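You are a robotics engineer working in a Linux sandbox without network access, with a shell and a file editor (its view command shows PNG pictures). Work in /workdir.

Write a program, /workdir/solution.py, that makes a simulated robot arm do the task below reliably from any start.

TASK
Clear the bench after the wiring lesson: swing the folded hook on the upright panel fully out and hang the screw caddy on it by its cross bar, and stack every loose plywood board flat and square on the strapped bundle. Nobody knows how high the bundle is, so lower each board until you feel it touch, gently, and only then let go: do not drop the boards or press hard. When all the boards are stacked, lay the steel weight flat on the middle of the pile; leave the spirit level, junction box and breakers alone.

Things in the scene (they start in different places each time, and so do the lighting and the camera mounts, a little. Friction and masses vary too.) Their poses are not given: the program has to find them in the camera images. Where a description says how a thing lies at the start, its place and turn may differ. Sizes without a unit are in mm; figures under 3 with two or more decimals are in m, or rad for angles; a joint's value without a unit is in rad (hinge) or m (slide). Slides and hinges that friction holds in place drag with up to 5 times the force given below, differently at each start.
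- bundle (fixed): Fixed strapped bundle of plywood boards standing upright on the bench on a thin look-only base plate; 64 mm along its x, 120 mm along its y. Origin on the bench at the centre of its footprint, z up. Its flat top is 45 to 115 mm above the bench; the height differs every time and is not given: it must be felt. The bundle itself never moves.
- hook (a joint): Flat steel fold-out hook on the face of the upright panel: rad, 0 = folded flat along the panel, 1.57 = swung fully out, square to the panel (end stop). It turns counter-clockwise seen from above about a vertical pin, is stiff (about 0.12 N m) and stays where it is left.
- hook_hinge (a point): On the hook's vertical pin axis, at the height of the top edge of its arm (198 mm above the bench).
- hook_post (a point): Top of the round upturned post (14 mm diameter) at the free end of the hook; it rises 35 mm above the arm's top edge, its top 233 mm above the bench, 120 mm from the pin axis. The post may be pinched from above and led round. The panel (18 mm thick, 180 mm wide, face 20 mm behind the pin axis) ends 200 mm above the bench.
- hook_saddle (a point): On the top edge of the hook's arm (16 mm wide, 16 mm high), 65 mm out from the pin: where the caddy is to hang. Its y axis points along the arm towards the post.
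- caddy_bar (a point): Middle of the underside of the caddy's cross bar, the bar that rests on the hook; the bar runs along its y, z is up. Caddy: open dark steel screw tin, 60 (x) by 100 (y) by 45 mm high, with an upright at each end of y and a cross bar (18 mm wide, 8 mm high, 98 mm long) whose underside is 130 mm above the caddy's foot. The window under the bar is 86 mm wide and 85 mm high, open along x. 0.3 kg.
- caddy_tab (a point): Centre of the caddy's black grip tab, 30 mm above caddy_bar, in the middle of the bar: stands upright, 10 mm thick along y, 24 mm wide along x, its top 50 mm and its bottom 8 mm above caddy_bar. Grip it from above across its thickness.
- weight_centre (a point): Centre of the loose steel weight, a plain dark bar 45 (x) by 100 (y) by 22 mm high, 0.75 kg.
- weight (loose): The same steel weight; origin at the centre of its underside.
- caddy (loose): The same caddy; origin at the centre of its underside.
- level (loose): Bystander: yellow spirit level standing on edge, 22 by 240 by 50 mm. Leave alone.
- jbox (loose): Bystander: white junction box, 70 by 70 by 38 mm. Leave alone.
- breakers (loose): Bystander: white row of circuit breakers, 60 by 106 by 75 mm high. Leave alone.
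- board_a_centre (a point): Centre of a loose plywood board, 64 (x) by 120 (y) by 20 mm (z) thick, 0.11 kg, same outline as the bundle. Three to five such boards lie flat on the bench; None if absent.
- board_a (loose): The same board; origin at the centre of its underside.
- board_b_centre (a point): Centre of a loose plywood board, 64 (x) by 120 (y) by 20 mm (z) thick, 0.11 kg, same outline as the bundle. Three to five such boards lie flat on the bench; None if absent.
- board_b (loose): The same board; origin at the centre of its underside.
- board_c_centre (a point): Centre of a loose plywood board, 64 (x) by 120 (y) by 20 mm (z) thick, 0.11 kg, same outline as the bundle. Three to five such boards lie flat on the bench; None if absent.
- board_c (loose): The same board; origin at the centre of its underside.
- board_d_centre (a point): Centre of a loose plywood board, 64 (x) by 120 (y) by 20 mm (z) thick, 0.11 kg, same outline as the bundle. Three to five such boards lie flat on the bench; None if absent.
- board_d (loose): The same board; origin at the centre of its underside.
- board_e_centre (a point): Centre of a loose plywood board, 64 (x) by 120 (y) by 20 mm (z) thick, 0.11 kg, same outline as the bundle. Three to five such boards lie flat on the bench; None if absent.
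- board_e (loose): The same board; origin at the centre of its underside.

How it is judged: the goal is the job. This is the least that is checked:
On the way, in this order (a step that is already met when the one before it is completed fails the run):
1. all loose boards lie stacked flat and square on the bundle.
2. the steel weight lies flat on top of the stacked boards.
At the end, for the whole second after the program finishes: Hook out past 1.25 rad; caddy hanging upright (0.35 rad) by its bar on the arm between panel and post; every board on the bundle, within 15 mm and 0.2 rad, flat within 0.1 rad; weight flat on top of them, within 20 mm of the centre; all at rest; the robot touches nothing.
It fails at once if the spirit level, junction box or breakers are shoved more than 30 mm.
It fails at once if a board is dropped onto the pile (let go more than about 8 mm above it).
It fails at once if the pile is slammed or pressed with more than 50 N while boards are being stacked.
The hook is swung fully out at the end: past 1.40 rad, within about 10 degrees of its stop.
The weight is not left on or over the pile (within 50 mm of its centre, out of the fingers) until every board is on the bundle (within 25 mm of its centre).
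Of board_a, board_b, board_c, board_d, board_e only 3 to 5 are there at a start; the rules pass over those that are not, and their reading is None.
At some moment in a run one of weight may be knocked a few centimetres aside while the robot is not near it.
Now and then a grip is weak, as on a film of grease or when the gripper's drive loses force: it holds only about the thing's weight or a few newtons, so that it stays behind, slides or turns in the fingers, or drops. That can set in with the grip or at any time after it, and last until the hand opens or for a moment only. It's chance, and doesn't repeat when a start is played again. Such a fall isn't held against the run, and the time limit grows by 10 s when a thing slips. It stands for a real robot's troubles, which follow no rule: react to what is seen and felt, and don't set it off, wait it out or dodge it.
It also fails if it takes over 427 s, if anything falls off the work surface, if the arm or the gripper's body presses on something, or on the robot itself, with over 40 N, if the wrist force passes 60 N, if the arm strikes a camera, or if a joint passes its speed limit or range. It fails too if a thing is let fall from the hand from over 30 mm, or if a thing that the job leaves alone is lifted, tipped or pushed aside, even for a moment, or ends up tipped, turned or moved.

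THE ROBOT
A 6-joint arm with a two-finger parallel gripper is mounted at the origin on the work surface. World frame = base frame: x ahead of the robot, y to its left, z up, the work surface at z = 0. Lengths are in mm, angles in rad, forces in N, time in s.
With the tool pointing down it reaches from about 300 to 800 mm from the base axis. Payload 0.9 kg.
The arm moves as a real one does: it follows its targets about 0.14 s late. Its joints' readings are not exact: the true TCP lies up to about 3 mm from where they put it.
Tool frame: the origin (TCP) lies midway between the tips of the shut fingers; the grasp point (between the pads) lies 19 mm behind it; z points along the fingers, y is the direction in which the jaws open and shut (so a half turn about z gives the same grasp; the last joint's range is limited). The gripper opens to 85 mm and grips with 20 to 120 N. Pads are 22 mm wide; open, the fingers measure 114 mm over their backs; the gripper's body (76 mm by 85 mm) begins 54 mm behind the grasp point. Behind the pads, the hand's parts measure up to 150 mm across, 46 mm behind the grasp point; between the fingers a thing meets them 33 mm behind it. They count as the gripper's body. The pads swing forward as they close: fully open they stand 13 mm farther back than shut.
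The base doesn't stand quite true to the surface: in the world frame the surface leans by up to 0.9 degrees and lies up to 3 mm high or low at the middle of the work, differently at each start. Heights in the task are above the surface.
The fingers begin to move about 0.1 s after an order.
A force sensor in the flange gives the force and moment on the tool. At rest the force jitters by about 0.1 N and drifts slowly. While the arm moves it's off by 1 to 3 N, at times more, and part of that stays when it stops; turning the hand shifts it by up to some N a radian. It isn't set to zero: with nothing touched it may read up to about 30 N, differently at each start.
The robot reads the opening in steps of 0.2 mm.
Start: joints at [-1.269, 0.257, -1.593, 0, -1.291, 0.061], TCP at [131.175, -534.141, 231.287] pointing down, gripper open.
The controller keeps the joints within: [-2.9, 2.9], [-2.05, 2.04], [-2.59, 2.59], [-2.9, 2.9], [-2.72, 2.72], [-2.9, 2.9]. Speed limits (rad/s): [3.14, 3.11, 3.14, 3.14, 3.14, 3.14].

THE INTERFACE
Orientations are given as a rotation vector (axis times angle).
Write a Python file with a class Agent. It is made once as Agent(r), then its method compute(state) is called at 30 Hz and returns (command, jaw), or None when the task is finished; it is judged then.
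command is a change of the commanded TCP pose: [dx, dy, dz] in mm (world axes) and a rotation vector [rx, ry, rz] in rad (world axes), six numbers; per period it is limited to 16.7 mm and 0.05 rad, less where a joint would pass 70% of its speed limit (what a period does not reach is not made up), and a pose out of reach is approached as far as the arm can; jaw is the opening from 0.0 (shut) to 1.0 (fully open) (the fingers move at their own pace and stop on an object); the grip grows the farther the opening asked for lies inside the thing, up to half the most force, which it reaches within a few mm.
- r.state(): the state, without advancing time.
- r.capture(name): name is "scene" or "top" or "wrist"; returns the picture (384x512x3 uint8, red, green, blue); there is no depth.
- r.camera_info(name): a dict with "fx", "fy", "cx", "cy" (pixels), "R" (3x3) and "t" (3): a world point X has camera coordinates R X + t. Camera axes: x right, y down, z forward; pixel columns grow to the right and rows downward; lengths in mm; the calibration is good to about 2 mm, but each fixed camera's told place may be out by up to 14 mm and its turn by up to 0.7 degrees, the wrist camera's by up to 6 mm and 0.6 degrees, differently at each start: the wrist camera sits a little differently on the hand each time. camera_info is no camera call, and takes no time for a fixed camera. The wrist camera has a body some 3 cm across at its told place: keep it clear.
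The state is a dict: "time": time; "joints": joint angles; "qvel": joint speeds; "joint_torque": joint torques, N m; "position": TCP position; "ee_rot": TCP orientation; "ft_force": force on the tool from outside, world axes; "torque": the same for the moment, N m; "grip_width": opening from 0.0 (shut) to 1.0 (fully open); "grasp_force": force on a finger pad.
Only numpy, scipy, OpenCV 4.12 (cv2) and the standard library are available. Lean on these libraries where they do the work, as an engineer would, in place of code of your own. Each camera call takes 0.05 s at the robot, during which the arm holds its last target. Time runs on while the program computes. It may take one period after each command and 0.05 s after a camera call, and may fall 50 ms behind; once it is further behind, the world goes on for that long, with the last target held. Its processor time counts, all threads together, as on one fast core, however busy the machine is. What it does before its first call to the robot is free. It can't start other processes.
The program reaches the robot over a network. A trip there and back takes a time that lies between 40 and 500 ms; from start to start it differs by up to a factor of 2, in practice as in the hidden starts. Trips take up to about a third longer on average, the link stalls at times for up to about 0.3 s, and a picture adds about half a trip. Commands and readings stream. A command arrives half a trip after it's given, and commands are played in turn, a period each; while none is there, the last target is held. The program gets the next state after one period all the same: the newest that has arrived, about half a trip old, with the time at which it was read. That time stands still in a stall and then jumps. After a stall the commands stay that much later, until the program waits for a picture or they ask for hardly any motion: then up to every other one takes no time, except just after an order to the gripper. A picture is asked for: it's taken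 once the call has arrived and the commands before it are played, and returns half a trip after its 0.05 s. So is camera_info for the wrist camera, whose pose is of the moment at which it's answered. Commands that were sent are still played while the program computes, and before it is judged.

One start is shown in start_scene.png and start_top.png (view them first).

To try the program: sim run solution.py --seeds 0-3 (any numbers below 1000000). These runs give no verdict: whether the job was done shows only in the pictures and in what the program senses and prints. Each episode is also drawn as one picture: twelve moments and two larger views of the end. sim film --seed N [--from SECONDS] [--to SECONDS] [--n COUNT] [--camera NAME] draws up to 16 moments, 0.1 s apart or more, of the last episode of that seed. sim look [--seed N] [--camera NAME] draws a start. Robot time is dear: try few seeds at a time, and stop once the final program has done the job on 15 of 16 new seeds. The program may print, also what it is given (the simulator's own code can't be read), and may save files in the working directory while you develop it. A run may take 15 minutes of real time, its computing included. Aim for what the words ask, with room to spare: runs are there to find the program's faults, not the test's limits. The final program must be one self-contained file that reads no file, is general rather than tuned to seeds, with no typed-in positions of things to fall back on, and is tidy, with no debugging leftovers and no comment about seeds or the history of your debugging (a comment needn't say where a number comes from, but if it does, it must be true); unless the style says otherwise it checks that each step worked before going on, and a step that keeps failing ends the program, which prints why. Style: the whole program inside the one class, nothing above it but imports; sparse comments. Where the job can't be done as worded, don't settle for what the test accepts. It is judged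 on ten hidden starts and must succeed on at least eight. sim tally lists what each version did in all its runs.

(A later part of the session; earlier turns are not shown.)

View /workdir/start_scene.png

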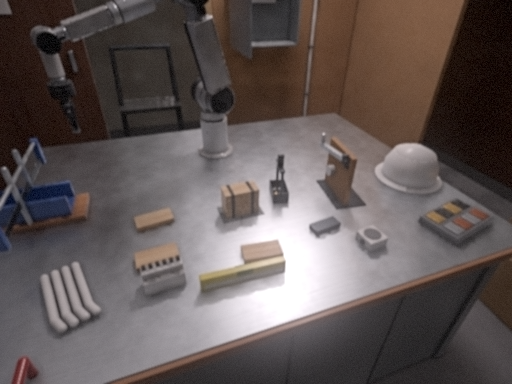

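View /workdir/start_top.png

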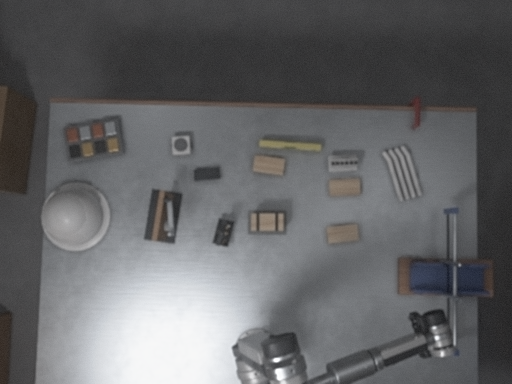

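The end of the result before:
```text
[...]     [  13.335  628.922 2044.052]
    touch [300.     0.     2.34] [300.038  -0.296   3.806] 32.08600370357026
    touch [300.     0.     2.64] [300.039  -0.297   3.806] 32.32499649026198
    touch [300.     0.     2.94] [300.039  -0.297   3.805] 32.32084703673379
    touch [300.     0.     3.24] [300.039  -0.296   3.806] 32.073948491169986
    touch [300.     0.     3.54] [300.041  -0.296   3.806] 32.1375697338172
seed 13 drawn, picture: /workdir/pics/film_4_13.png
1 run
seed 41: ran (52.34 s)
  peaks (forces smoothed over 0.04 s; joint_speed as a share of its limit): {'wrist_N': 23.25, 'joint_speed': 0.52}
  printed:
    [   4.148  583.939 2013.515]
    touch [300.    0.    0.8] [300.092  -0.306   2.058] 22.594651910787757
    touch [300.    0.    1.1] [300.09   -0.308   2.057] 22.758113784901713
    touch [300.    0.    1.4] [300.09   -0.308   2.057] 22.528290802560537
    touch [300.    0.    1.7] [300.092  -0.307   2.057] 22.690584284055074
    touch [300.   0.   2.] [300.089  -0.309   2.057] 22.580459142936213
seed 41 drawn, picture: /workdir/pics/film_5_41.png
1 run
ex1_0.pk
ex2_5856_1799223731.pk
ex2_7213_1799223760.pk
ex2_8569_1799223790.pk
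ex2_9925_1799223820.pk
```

```bash
cd /workdir; i=0; for s in 27 21 13 41; do f=$(ls -tr d/ex2_*_*.pk | head -1); mv $f d/s$s.pk; done; python3 -c "
import cv2,numpy as np,pickle
np.set_printoptions(precision=3,suppress=True,linewidth=160)
for n in (27,21,13,41):
  log,sh=pickle.load(open(f'd/s{n}.pk','rb'))
  t=[s[1][...,::-1] for s in sh[3:]]+[sh[0][1][...,::-1],sh[1][1][...,::-1]]
  cv2.imwrite(f'v{n}.png',np.vstack([np.hstack(t[i:i+4]) for i in (0,4,8,12)]))
log,sh=pickle.load(open(f'd/s41.pk','rb'))
p=log[0][0]['position']+np.cumsum([l[1][:3] for l in log],0)
for i in list(range(len(log)-400,len(log)-150,3))+list(range(len(log)-150,len(log),4)):
  s=log[i][0]; print(i,round(s['time'],3),p[i][2].round(2),s['position'],s['ft_force'])
"
```

View /workdir/v27.png

View /workdir/v21.png

```text
830 37.475 104.5 [300.952   0.325 239.687] [-2.608  0.581  7.419]
833 37.567 73.23 [301.229   0.361 211.485] [-2.869 -1.396  7.8  ]
836 37.667 46.57 [301.526   0.399 178.003] [-3.168 -0.012  6.076]
839 37.767 26.36 [301.739   0.429 143.439] [-4.081 -0.394  6.789]
842 37.867 14.43 [301.774   0.441 109.599] [-3.895  0.3    7.066]
845 37.967 12.0 [301.566   0.427  78.305] [-2.782  1.937  7.125]
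848 38.058 12.0 [301.141   0.386  53.417] [-3.676  0.529  7.269]
851 38.167 12.0 [300.419   0.313  30.702] [-2.518  0.235  6.32 ]
854 38.275 12.0 [299.611   0.226  17.477] [-3.569 -0.333  7.222]
857 38.358 12.0 [299.785   0.132  14.144] [-3.577 -0.5    6.377]
860 38.458 12.0 [300.726   0.042  13.733] [-3.105  0.331  7.347]
863 38.575 12.0 [300.959  -0.106  13.627] [-3.769  0.184  7.177]
866 38.667 12.0 [300.72   -0.22   13.312] [-3.58   1.14   7.611]
869 38.758 12.0 [300.451  -0.3    12.999] [-3.624  0.849  6.741]
872 38.867 12.0 [300.268  -0.349  12.778] [-3.449  0.794  6.747]
875 38.967 12.0 [300.187  -0.367  12.676] [-3.33   0.991  6.55 ]
878 39.067 12.0 [300.142  -0.376  12.622] [-3.095  1.177  6.758]
881 39.167 12.0 [300.103  -0.305  12.585] [-3.111  1.169  7.058]
884 39.267 12.0 [300.09   -0.295  12.572] [-3.449  1.059  6.927]
887 39.367 12.0 [300.083  -0.296  12.565] [-3.418  1.162  7.297]
890 39.475 11.93 [300.081  -0.297  12.562] [-3.37   1.095  6.973]
893 39.567 11.72 [300.081  -0.296  12.56 ] [-3.481  1.102  7.28 ]
896 39.667 11.51 [300.079  -0.297  12.559] [-3.328  1.095  7.375]
899 39.775 11.3 [300.076  -0.297  12.556] [-3.118  0.965  7.152]
902 39.858 11.09 [300.138  -0.29   12.503] [-3.365  0.468  6.913]
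905 39.975 10.88 [300.197  -0.283  12.304] [-3.559  0.443  6.956]
908 40.067 10.67 [300.225  -0.281  12.124] [-3.374  0.234  7.17 ]
911 40.158 10.46 [299.958  -0.31   11.821] [-3.532  0.759  6.62 ]
914 40.267 10.25 [299.966  -0.309  11.596] [-3.395  0.56   6.825]
917 40.375 10.04 [300.028  -0.301  11.398] [-3.386  0.321  6.79 ]
920 40.467 9.83 [300.081  -0.297  11.23 ] [-3.351  0.339  6.914]
923 40.567 9.62 [300.132  -0.291  11.044] [-3.31   0.358  7.009]
926 40.65 9.41 [300.183  -0.284  10.891] [-3.096  0.285  7.318]
929 40.767 9.2 [300.116  -0.292  10.614] [-3.472  0.119  7.258]
932 40.867 8.99 [299.937  -0.312  10.332] [-3.495  0.122  7.547]
935 40.967 8.78 [299.992  -0.306  10.143] [-3.431  0.239  7.62 ]
938 41.067 8.57 [300.043  -0.3     9.955] [-3.496  0.227  7.709]
941 41.175 8.36 [300.105  -0.293   9.754] [-3.279  0.058  7.683]
944 41.267 8.15 [300.154  -0.289   9.584] [-3.54   0.28   7.327]
947 41.375 7.94 [300.212  -0.282   9.381] [-3.901  0.331  7.434]
950 41.458 7.73 [300.042  -0.301   9.132] [-4.248  0.37   6.636]
953 41.567 7.52 [299.943  -0.31    8.863] [-4.057  0.103  6.828]
956 41.675 7.31 [300.007  -0.305   8.662] [-4.317  0.076  7.034]
959 41.767 7.1 [300.053  -0.299   8.49 ] [-3.928  0.3    7.071]
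962 41.875 6.89 [300.111  -0.292   8.288] [-4.607 -0.295  7.1  ]
965 41.958 6.68 [300.155  -0.289   8.131] [-4.548 -0.333  7.22 ]
968 42.067 6.47 [300.213  -0.282   7.928] [-4.289 -0.684  6.962]
971 42.167 6.26 [299.997  -0.306   7.628] [-4.164  0.013  6.651]
974 42.275 6.05 [299.951  -0.31    7.379] [-3.835 -0.677  7.076]
977 42.375 5.84 [300.006  -0.305   7.193] [-4.002 -0.759  6.903]
980 42.467 5.63 [300.051  -0.299   7.019] [-4.144 -0.756  6.605]
983 42.55 5.42 [300.095  -0.294   6.863] [-3.658 -0.231  6.507]
986 42.667 5.21 [300.155  -0.288   6.644] [-3.53  -0.175  6.86 ]
989 42.775 5.0 [300.21   -0.282   6.439] [-3.761  0.093  6.928]
992 42.858 4.79 [300.07   -0.297   6.203] [-3.603 -0.229  6.995]
995 42.967 4.58 [299.937  -0.312   5.922] [-3.539 -0.171  7.324]
998 43.067 4.37 [299.992  -0.306   5.734] [-3.367  0.21   7.076]
1001 43.167 4.16 [300.042  -0.3     5.546] [-3.25   0.568  7.417]
1004 43.267 3.95 [300.089  -0.295   5.357] [-3.203  0.452  7.055]
1007 43.358 3.74 [300.135  -0.289   5.183] [-2.733  0.65   6.962]
1010 43.467 3.53 [300.188  -0.285   4.978] [-2.936  0.405  7.273]
1013 43.567 3.32 [300.146  -0.289   4.746] [-2.82  -0.124  7.873]
1016 43.675 3.11 [299.93   -0.312   4.435] [-3.437 -0.523  7.718]
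1019 43.767 2.9 [299.977  -0.308   4.258] [-3.259 -0.358  7.376]
1022 43.867 2.69 [300.027  -0.303   4.07 ] [-3.174  0.05   7.729]
1025 43.967 2.48 [300.075  -0.297   3.88 ] [-3.25  -0.099  7.812]
1028 44.067 2.27 [300.121  -0.291   3.689] [-3.546  0.048  7.81 ]
1031 44.158 2.06 [300.165  -0.287   3.515] [-3.698 -0.03   8.286]
1034 44.267 1.85 [300.217  -0.281   3.309] [-3.326  0.174  8.029]
1037 44.358 1.64 [299.979  -0.308   3.02 ] [-3.768  0.141  7.283]
1040 44.45 1.43 [299.943  -0.312   2.811] [-3.559  0.063  7.316]
1043 44.575 1.22 [300.002  -0.304   2.572] [-3.076 -0.11   7.456]
1046 44.658 1.01 [300.045  -0.3     2.415] [-3.168 -0.125  7.365]
1049 44.767 0.8 [300.084  -0.296   2.212] [-2.932  0.117  7.668]
1052 44.867 0.8 [300.086  -0.302   2.134] [-4.009 -0.336 15.042]
1055 44.967 0.8 [300.087  -0.304   2.101] [-4.561 -0.25  20.135]
1058 45.067 0.8 [300.091  -0.307   2.074] [-5.922 -0.916 25.854]
1061 45.167 0.8 [300.088  -0.309   2.057] [-6.325 -0.81  29.343]
1064 45.267 0.8 [300.091  -0.307   2.057] [-6.53  -0.755 29.74 ]
1067 45.375 0.8 [300.091  -0.307   2.057] [-6.608 -0.777 29.778]
1070 45.458 0.8 [300.093  -0.307   2.058] [-6.443 -0.711 29.708]
1073 45.567 0.8 [300.092  -0.308   2.058] [-6.735 -0.647 29.749]
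1076 45.667 0.8 [300.091  -0.308   2.057] [-6.394 -0.891 29.797]
1079 45.767 0.8 [300.091  -0.307   2.057] [-6.354 -0.697 29.656]
1080 45.808 0.8 [300.092  -0.307   2.057] [-6.671 -0.623 29.486]
1084 45.933 0.8 [300.091  -0.307   2.057] [-6.672 -0.706 29.561]
1088 46.067 0.8 [300.092  -0.307   2.057] [-6.75  -0.747 29.656]
1092 46.192 0.8 [300.09   -0.307   2.056] [-6.337 -0.722 29.646]
1096 46.325 0.81 [300.091  -0.308   2.057] [-6.742 -0.791 29.674]
1100 46.467 0.91 [300.091  -0.307   2.058] [-6.521 -0.764 29.611]
1104 46.6 1.02 [300.092  -0.307   2.057] [-6.535 -0.718 29.74 ]
1108 46.742 1.1 [300.09   -0.307   2.057] [-6.382 -0.888 29.755]
1112 46.85 1.1 [300.092  -0.306   2.057] [-6.577 -0.873 29.687]
1116 46.992 1.1 [300.093  -0.308   2.056] [-6.594 -0.686 29.643]
1120 47.142 1.1 [300.092  -0.306   2.058] [-6.39  -1.    29.537]
1124 47.25 1.1 [300.09   -0.307   2.057] [-6.542 -0.897 29.682]
1128 47.4 1.15 [300.093  -0.308   2.058] [-6.496 -0.996 29.558]
1132 47.533 1.26 [300.094  -0.307   2.059] [-6.554 -1.025 29.711]
1136 47.675 1.37 [300.089  -0.308   2.056] [-6.445 -0.982 29.698]
1140 47.783 1.4 [300.092  -0.307   2.057] [-6.223 -0.859 29.444]
1144 47.942 1.4 [300.093  -0.306   2.058] [-6.386 -0.795 29.748]
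1148 48.067 1.4 [300.093  -0.308   2.058] [-6.24  -0.631 29.598]
1152 48.2 1.4 [300.09   -0.309   2.056] [-6.244 -0.708 29.543]
1156 48.333 1.41 [300.093  -0.307   2.058] [-6.393 -0.773 29.597]
1160 48.458 1.51 [300.09   -0.309   2.056] [-6.207 -0.744 29.574]
1164 48.592 1.62 [300.091  -0.307   2.057] [-6.199 -0.877 29.597]
1168 48.742 1.7 [300.09   -0.307   2.057] [-6.375 -0.905 29.431]
1172 48.867 1.7 [300.093  -0.307   2.059] [-6.465 -0.827 29.481]
1176 49.0 1.7 [300.09   -0.307   2.057] [-6.441 -1.144 29.509]
1180 49.133 1.7 [300.091  -0.308   2.057] [-6.32  -0.864 29.665]
1184 49.267 1.7 [300.091  -0.309   2.057] [-6.434 -1.003 29.76 ]
1188 49.392 1.75 [300.095  -0.308   2.058] [-6.246 -0.909 29.633]
1192 49.533 1.86 [300.09   -0.308   2.056] [-6.205 -0.792 29.692]
1196 49.667 1.97 [300.092  -0.307   2.057] [-6.47  -0.794 29.643]
1200 49.808 2.0 [300.091  -0.307   2.057] [-6.537 -1.06  29.622]
1204 49.942 2.0 [300.092  -0.306   2.057] [-6.245 -0.718 29.532]
1208 50.075 2.0 [300.092  -0.307   2.057] [-6.393 -0.933 29.721]
1212 50.2 2.0 [300.09   -0.307   2.057] [-6.388 -0.638 29.667]
1216 50.317 6.76 [300.091  -0.306   2.057] [-6.47  -0.882 29.656]
1220 50.475 36.5 [300.09   -0.307   2.056] [-6.713 -0.806 29.586]
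1224 50.592 74.59 [300.093  -0.309   2.058] [-6.421 -0.711 29.539]
1228 50.733 98.75 [296.752  -0.668   6.193] [-2.661 -0.755  5.346]
```

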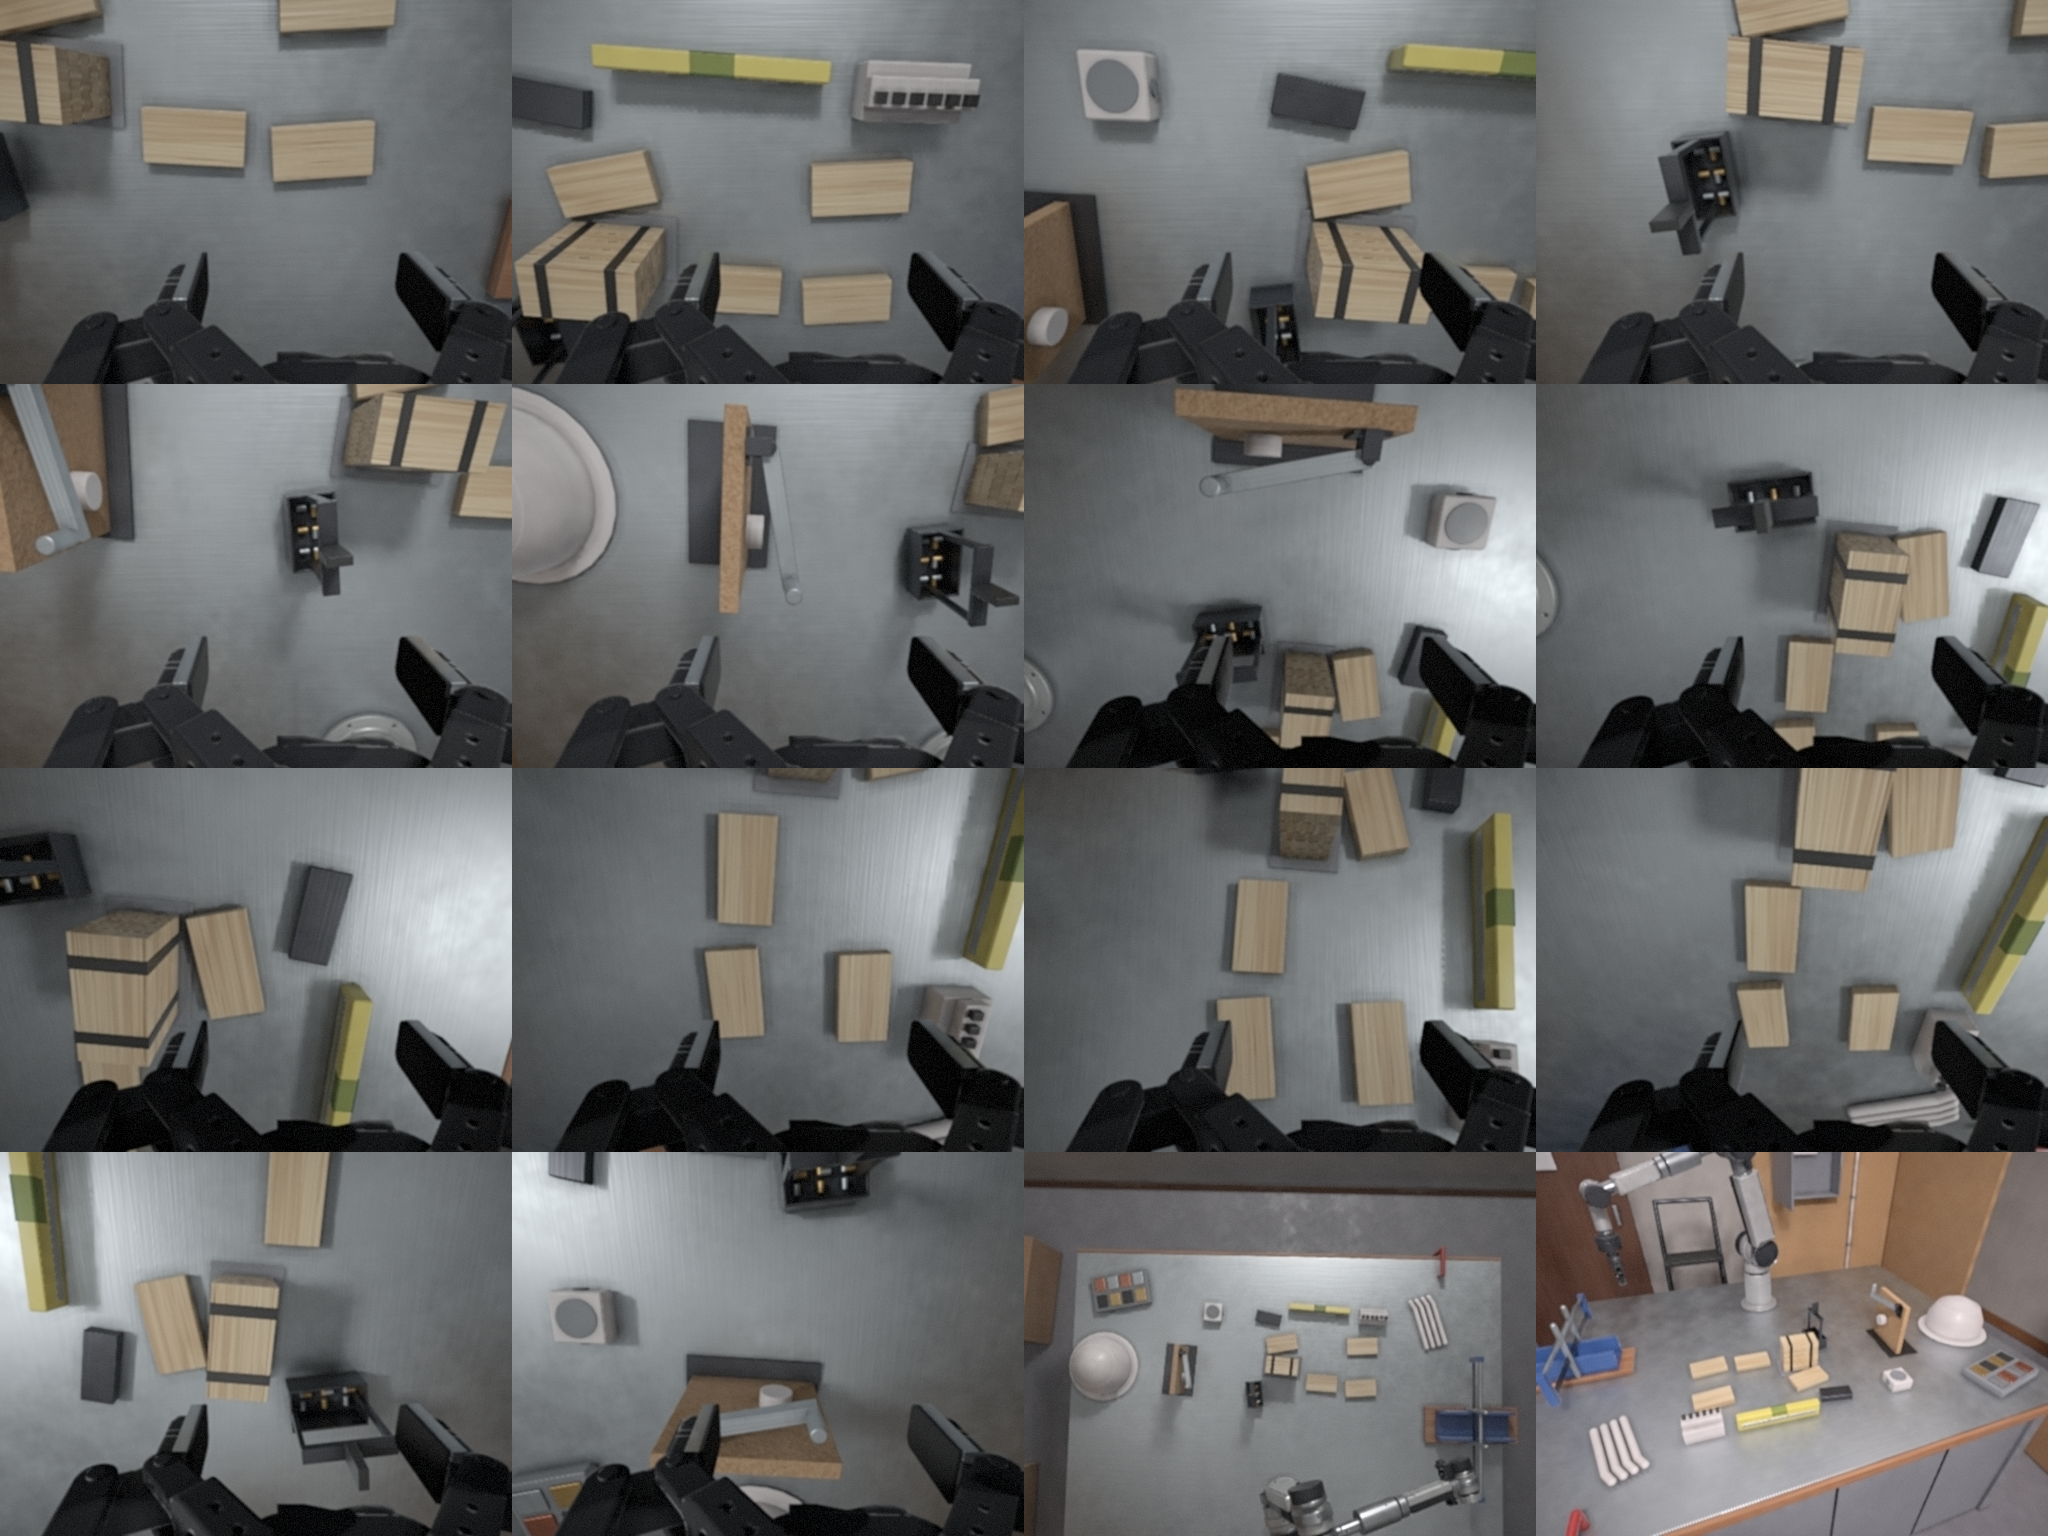

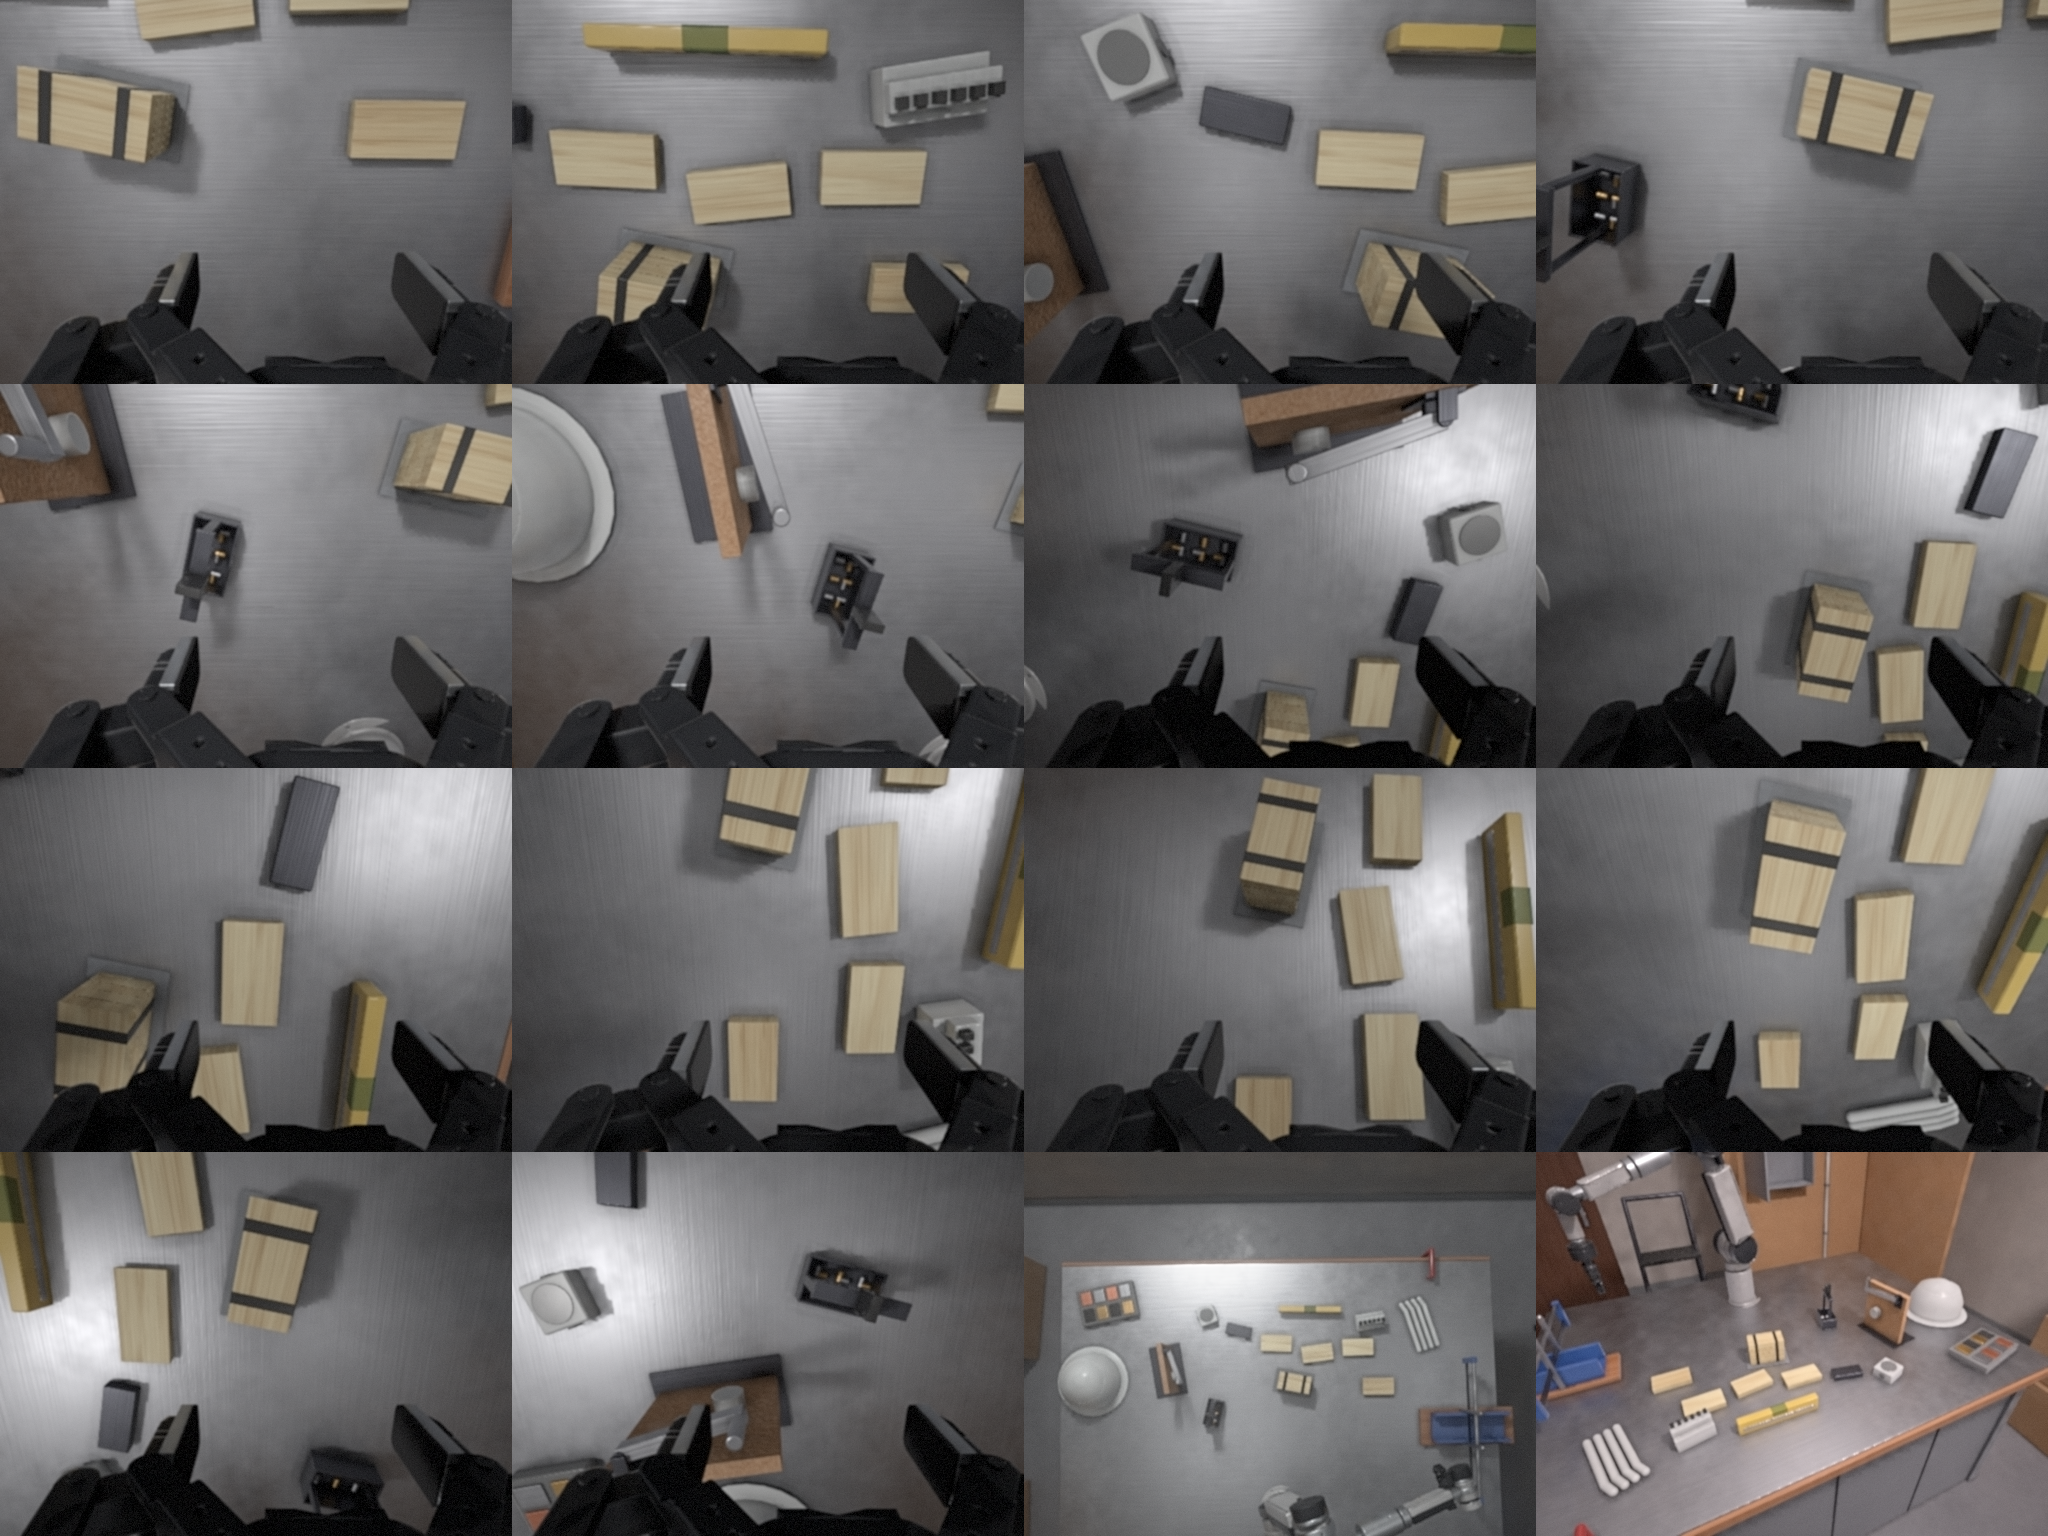

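```bash
cd /workdir; python3 -c "
import cv2,numpy as np
a=cv2.imread('v27.png');b=cv2.imread('v13.png');c=cv2.imread('v41.png')
def z(im,x,y): return cv2.resize(im[y:y+240,x:x+320],None,fx=2,fy=2,interpolation=cv2.INTER_CUBIC)
cv2.imwrite('m.png',np.vstack([np.hstack([z(a,680,384),z(a,1130,384),z(a,700,0)]),np.hstack([z(b,680,384),z(b,1130,384),z(b,1600,384)]),np.hstack([z(c,680,384),z(c,1130,384),z(c,700,880)])]))
"
```

View /workdir/m.png

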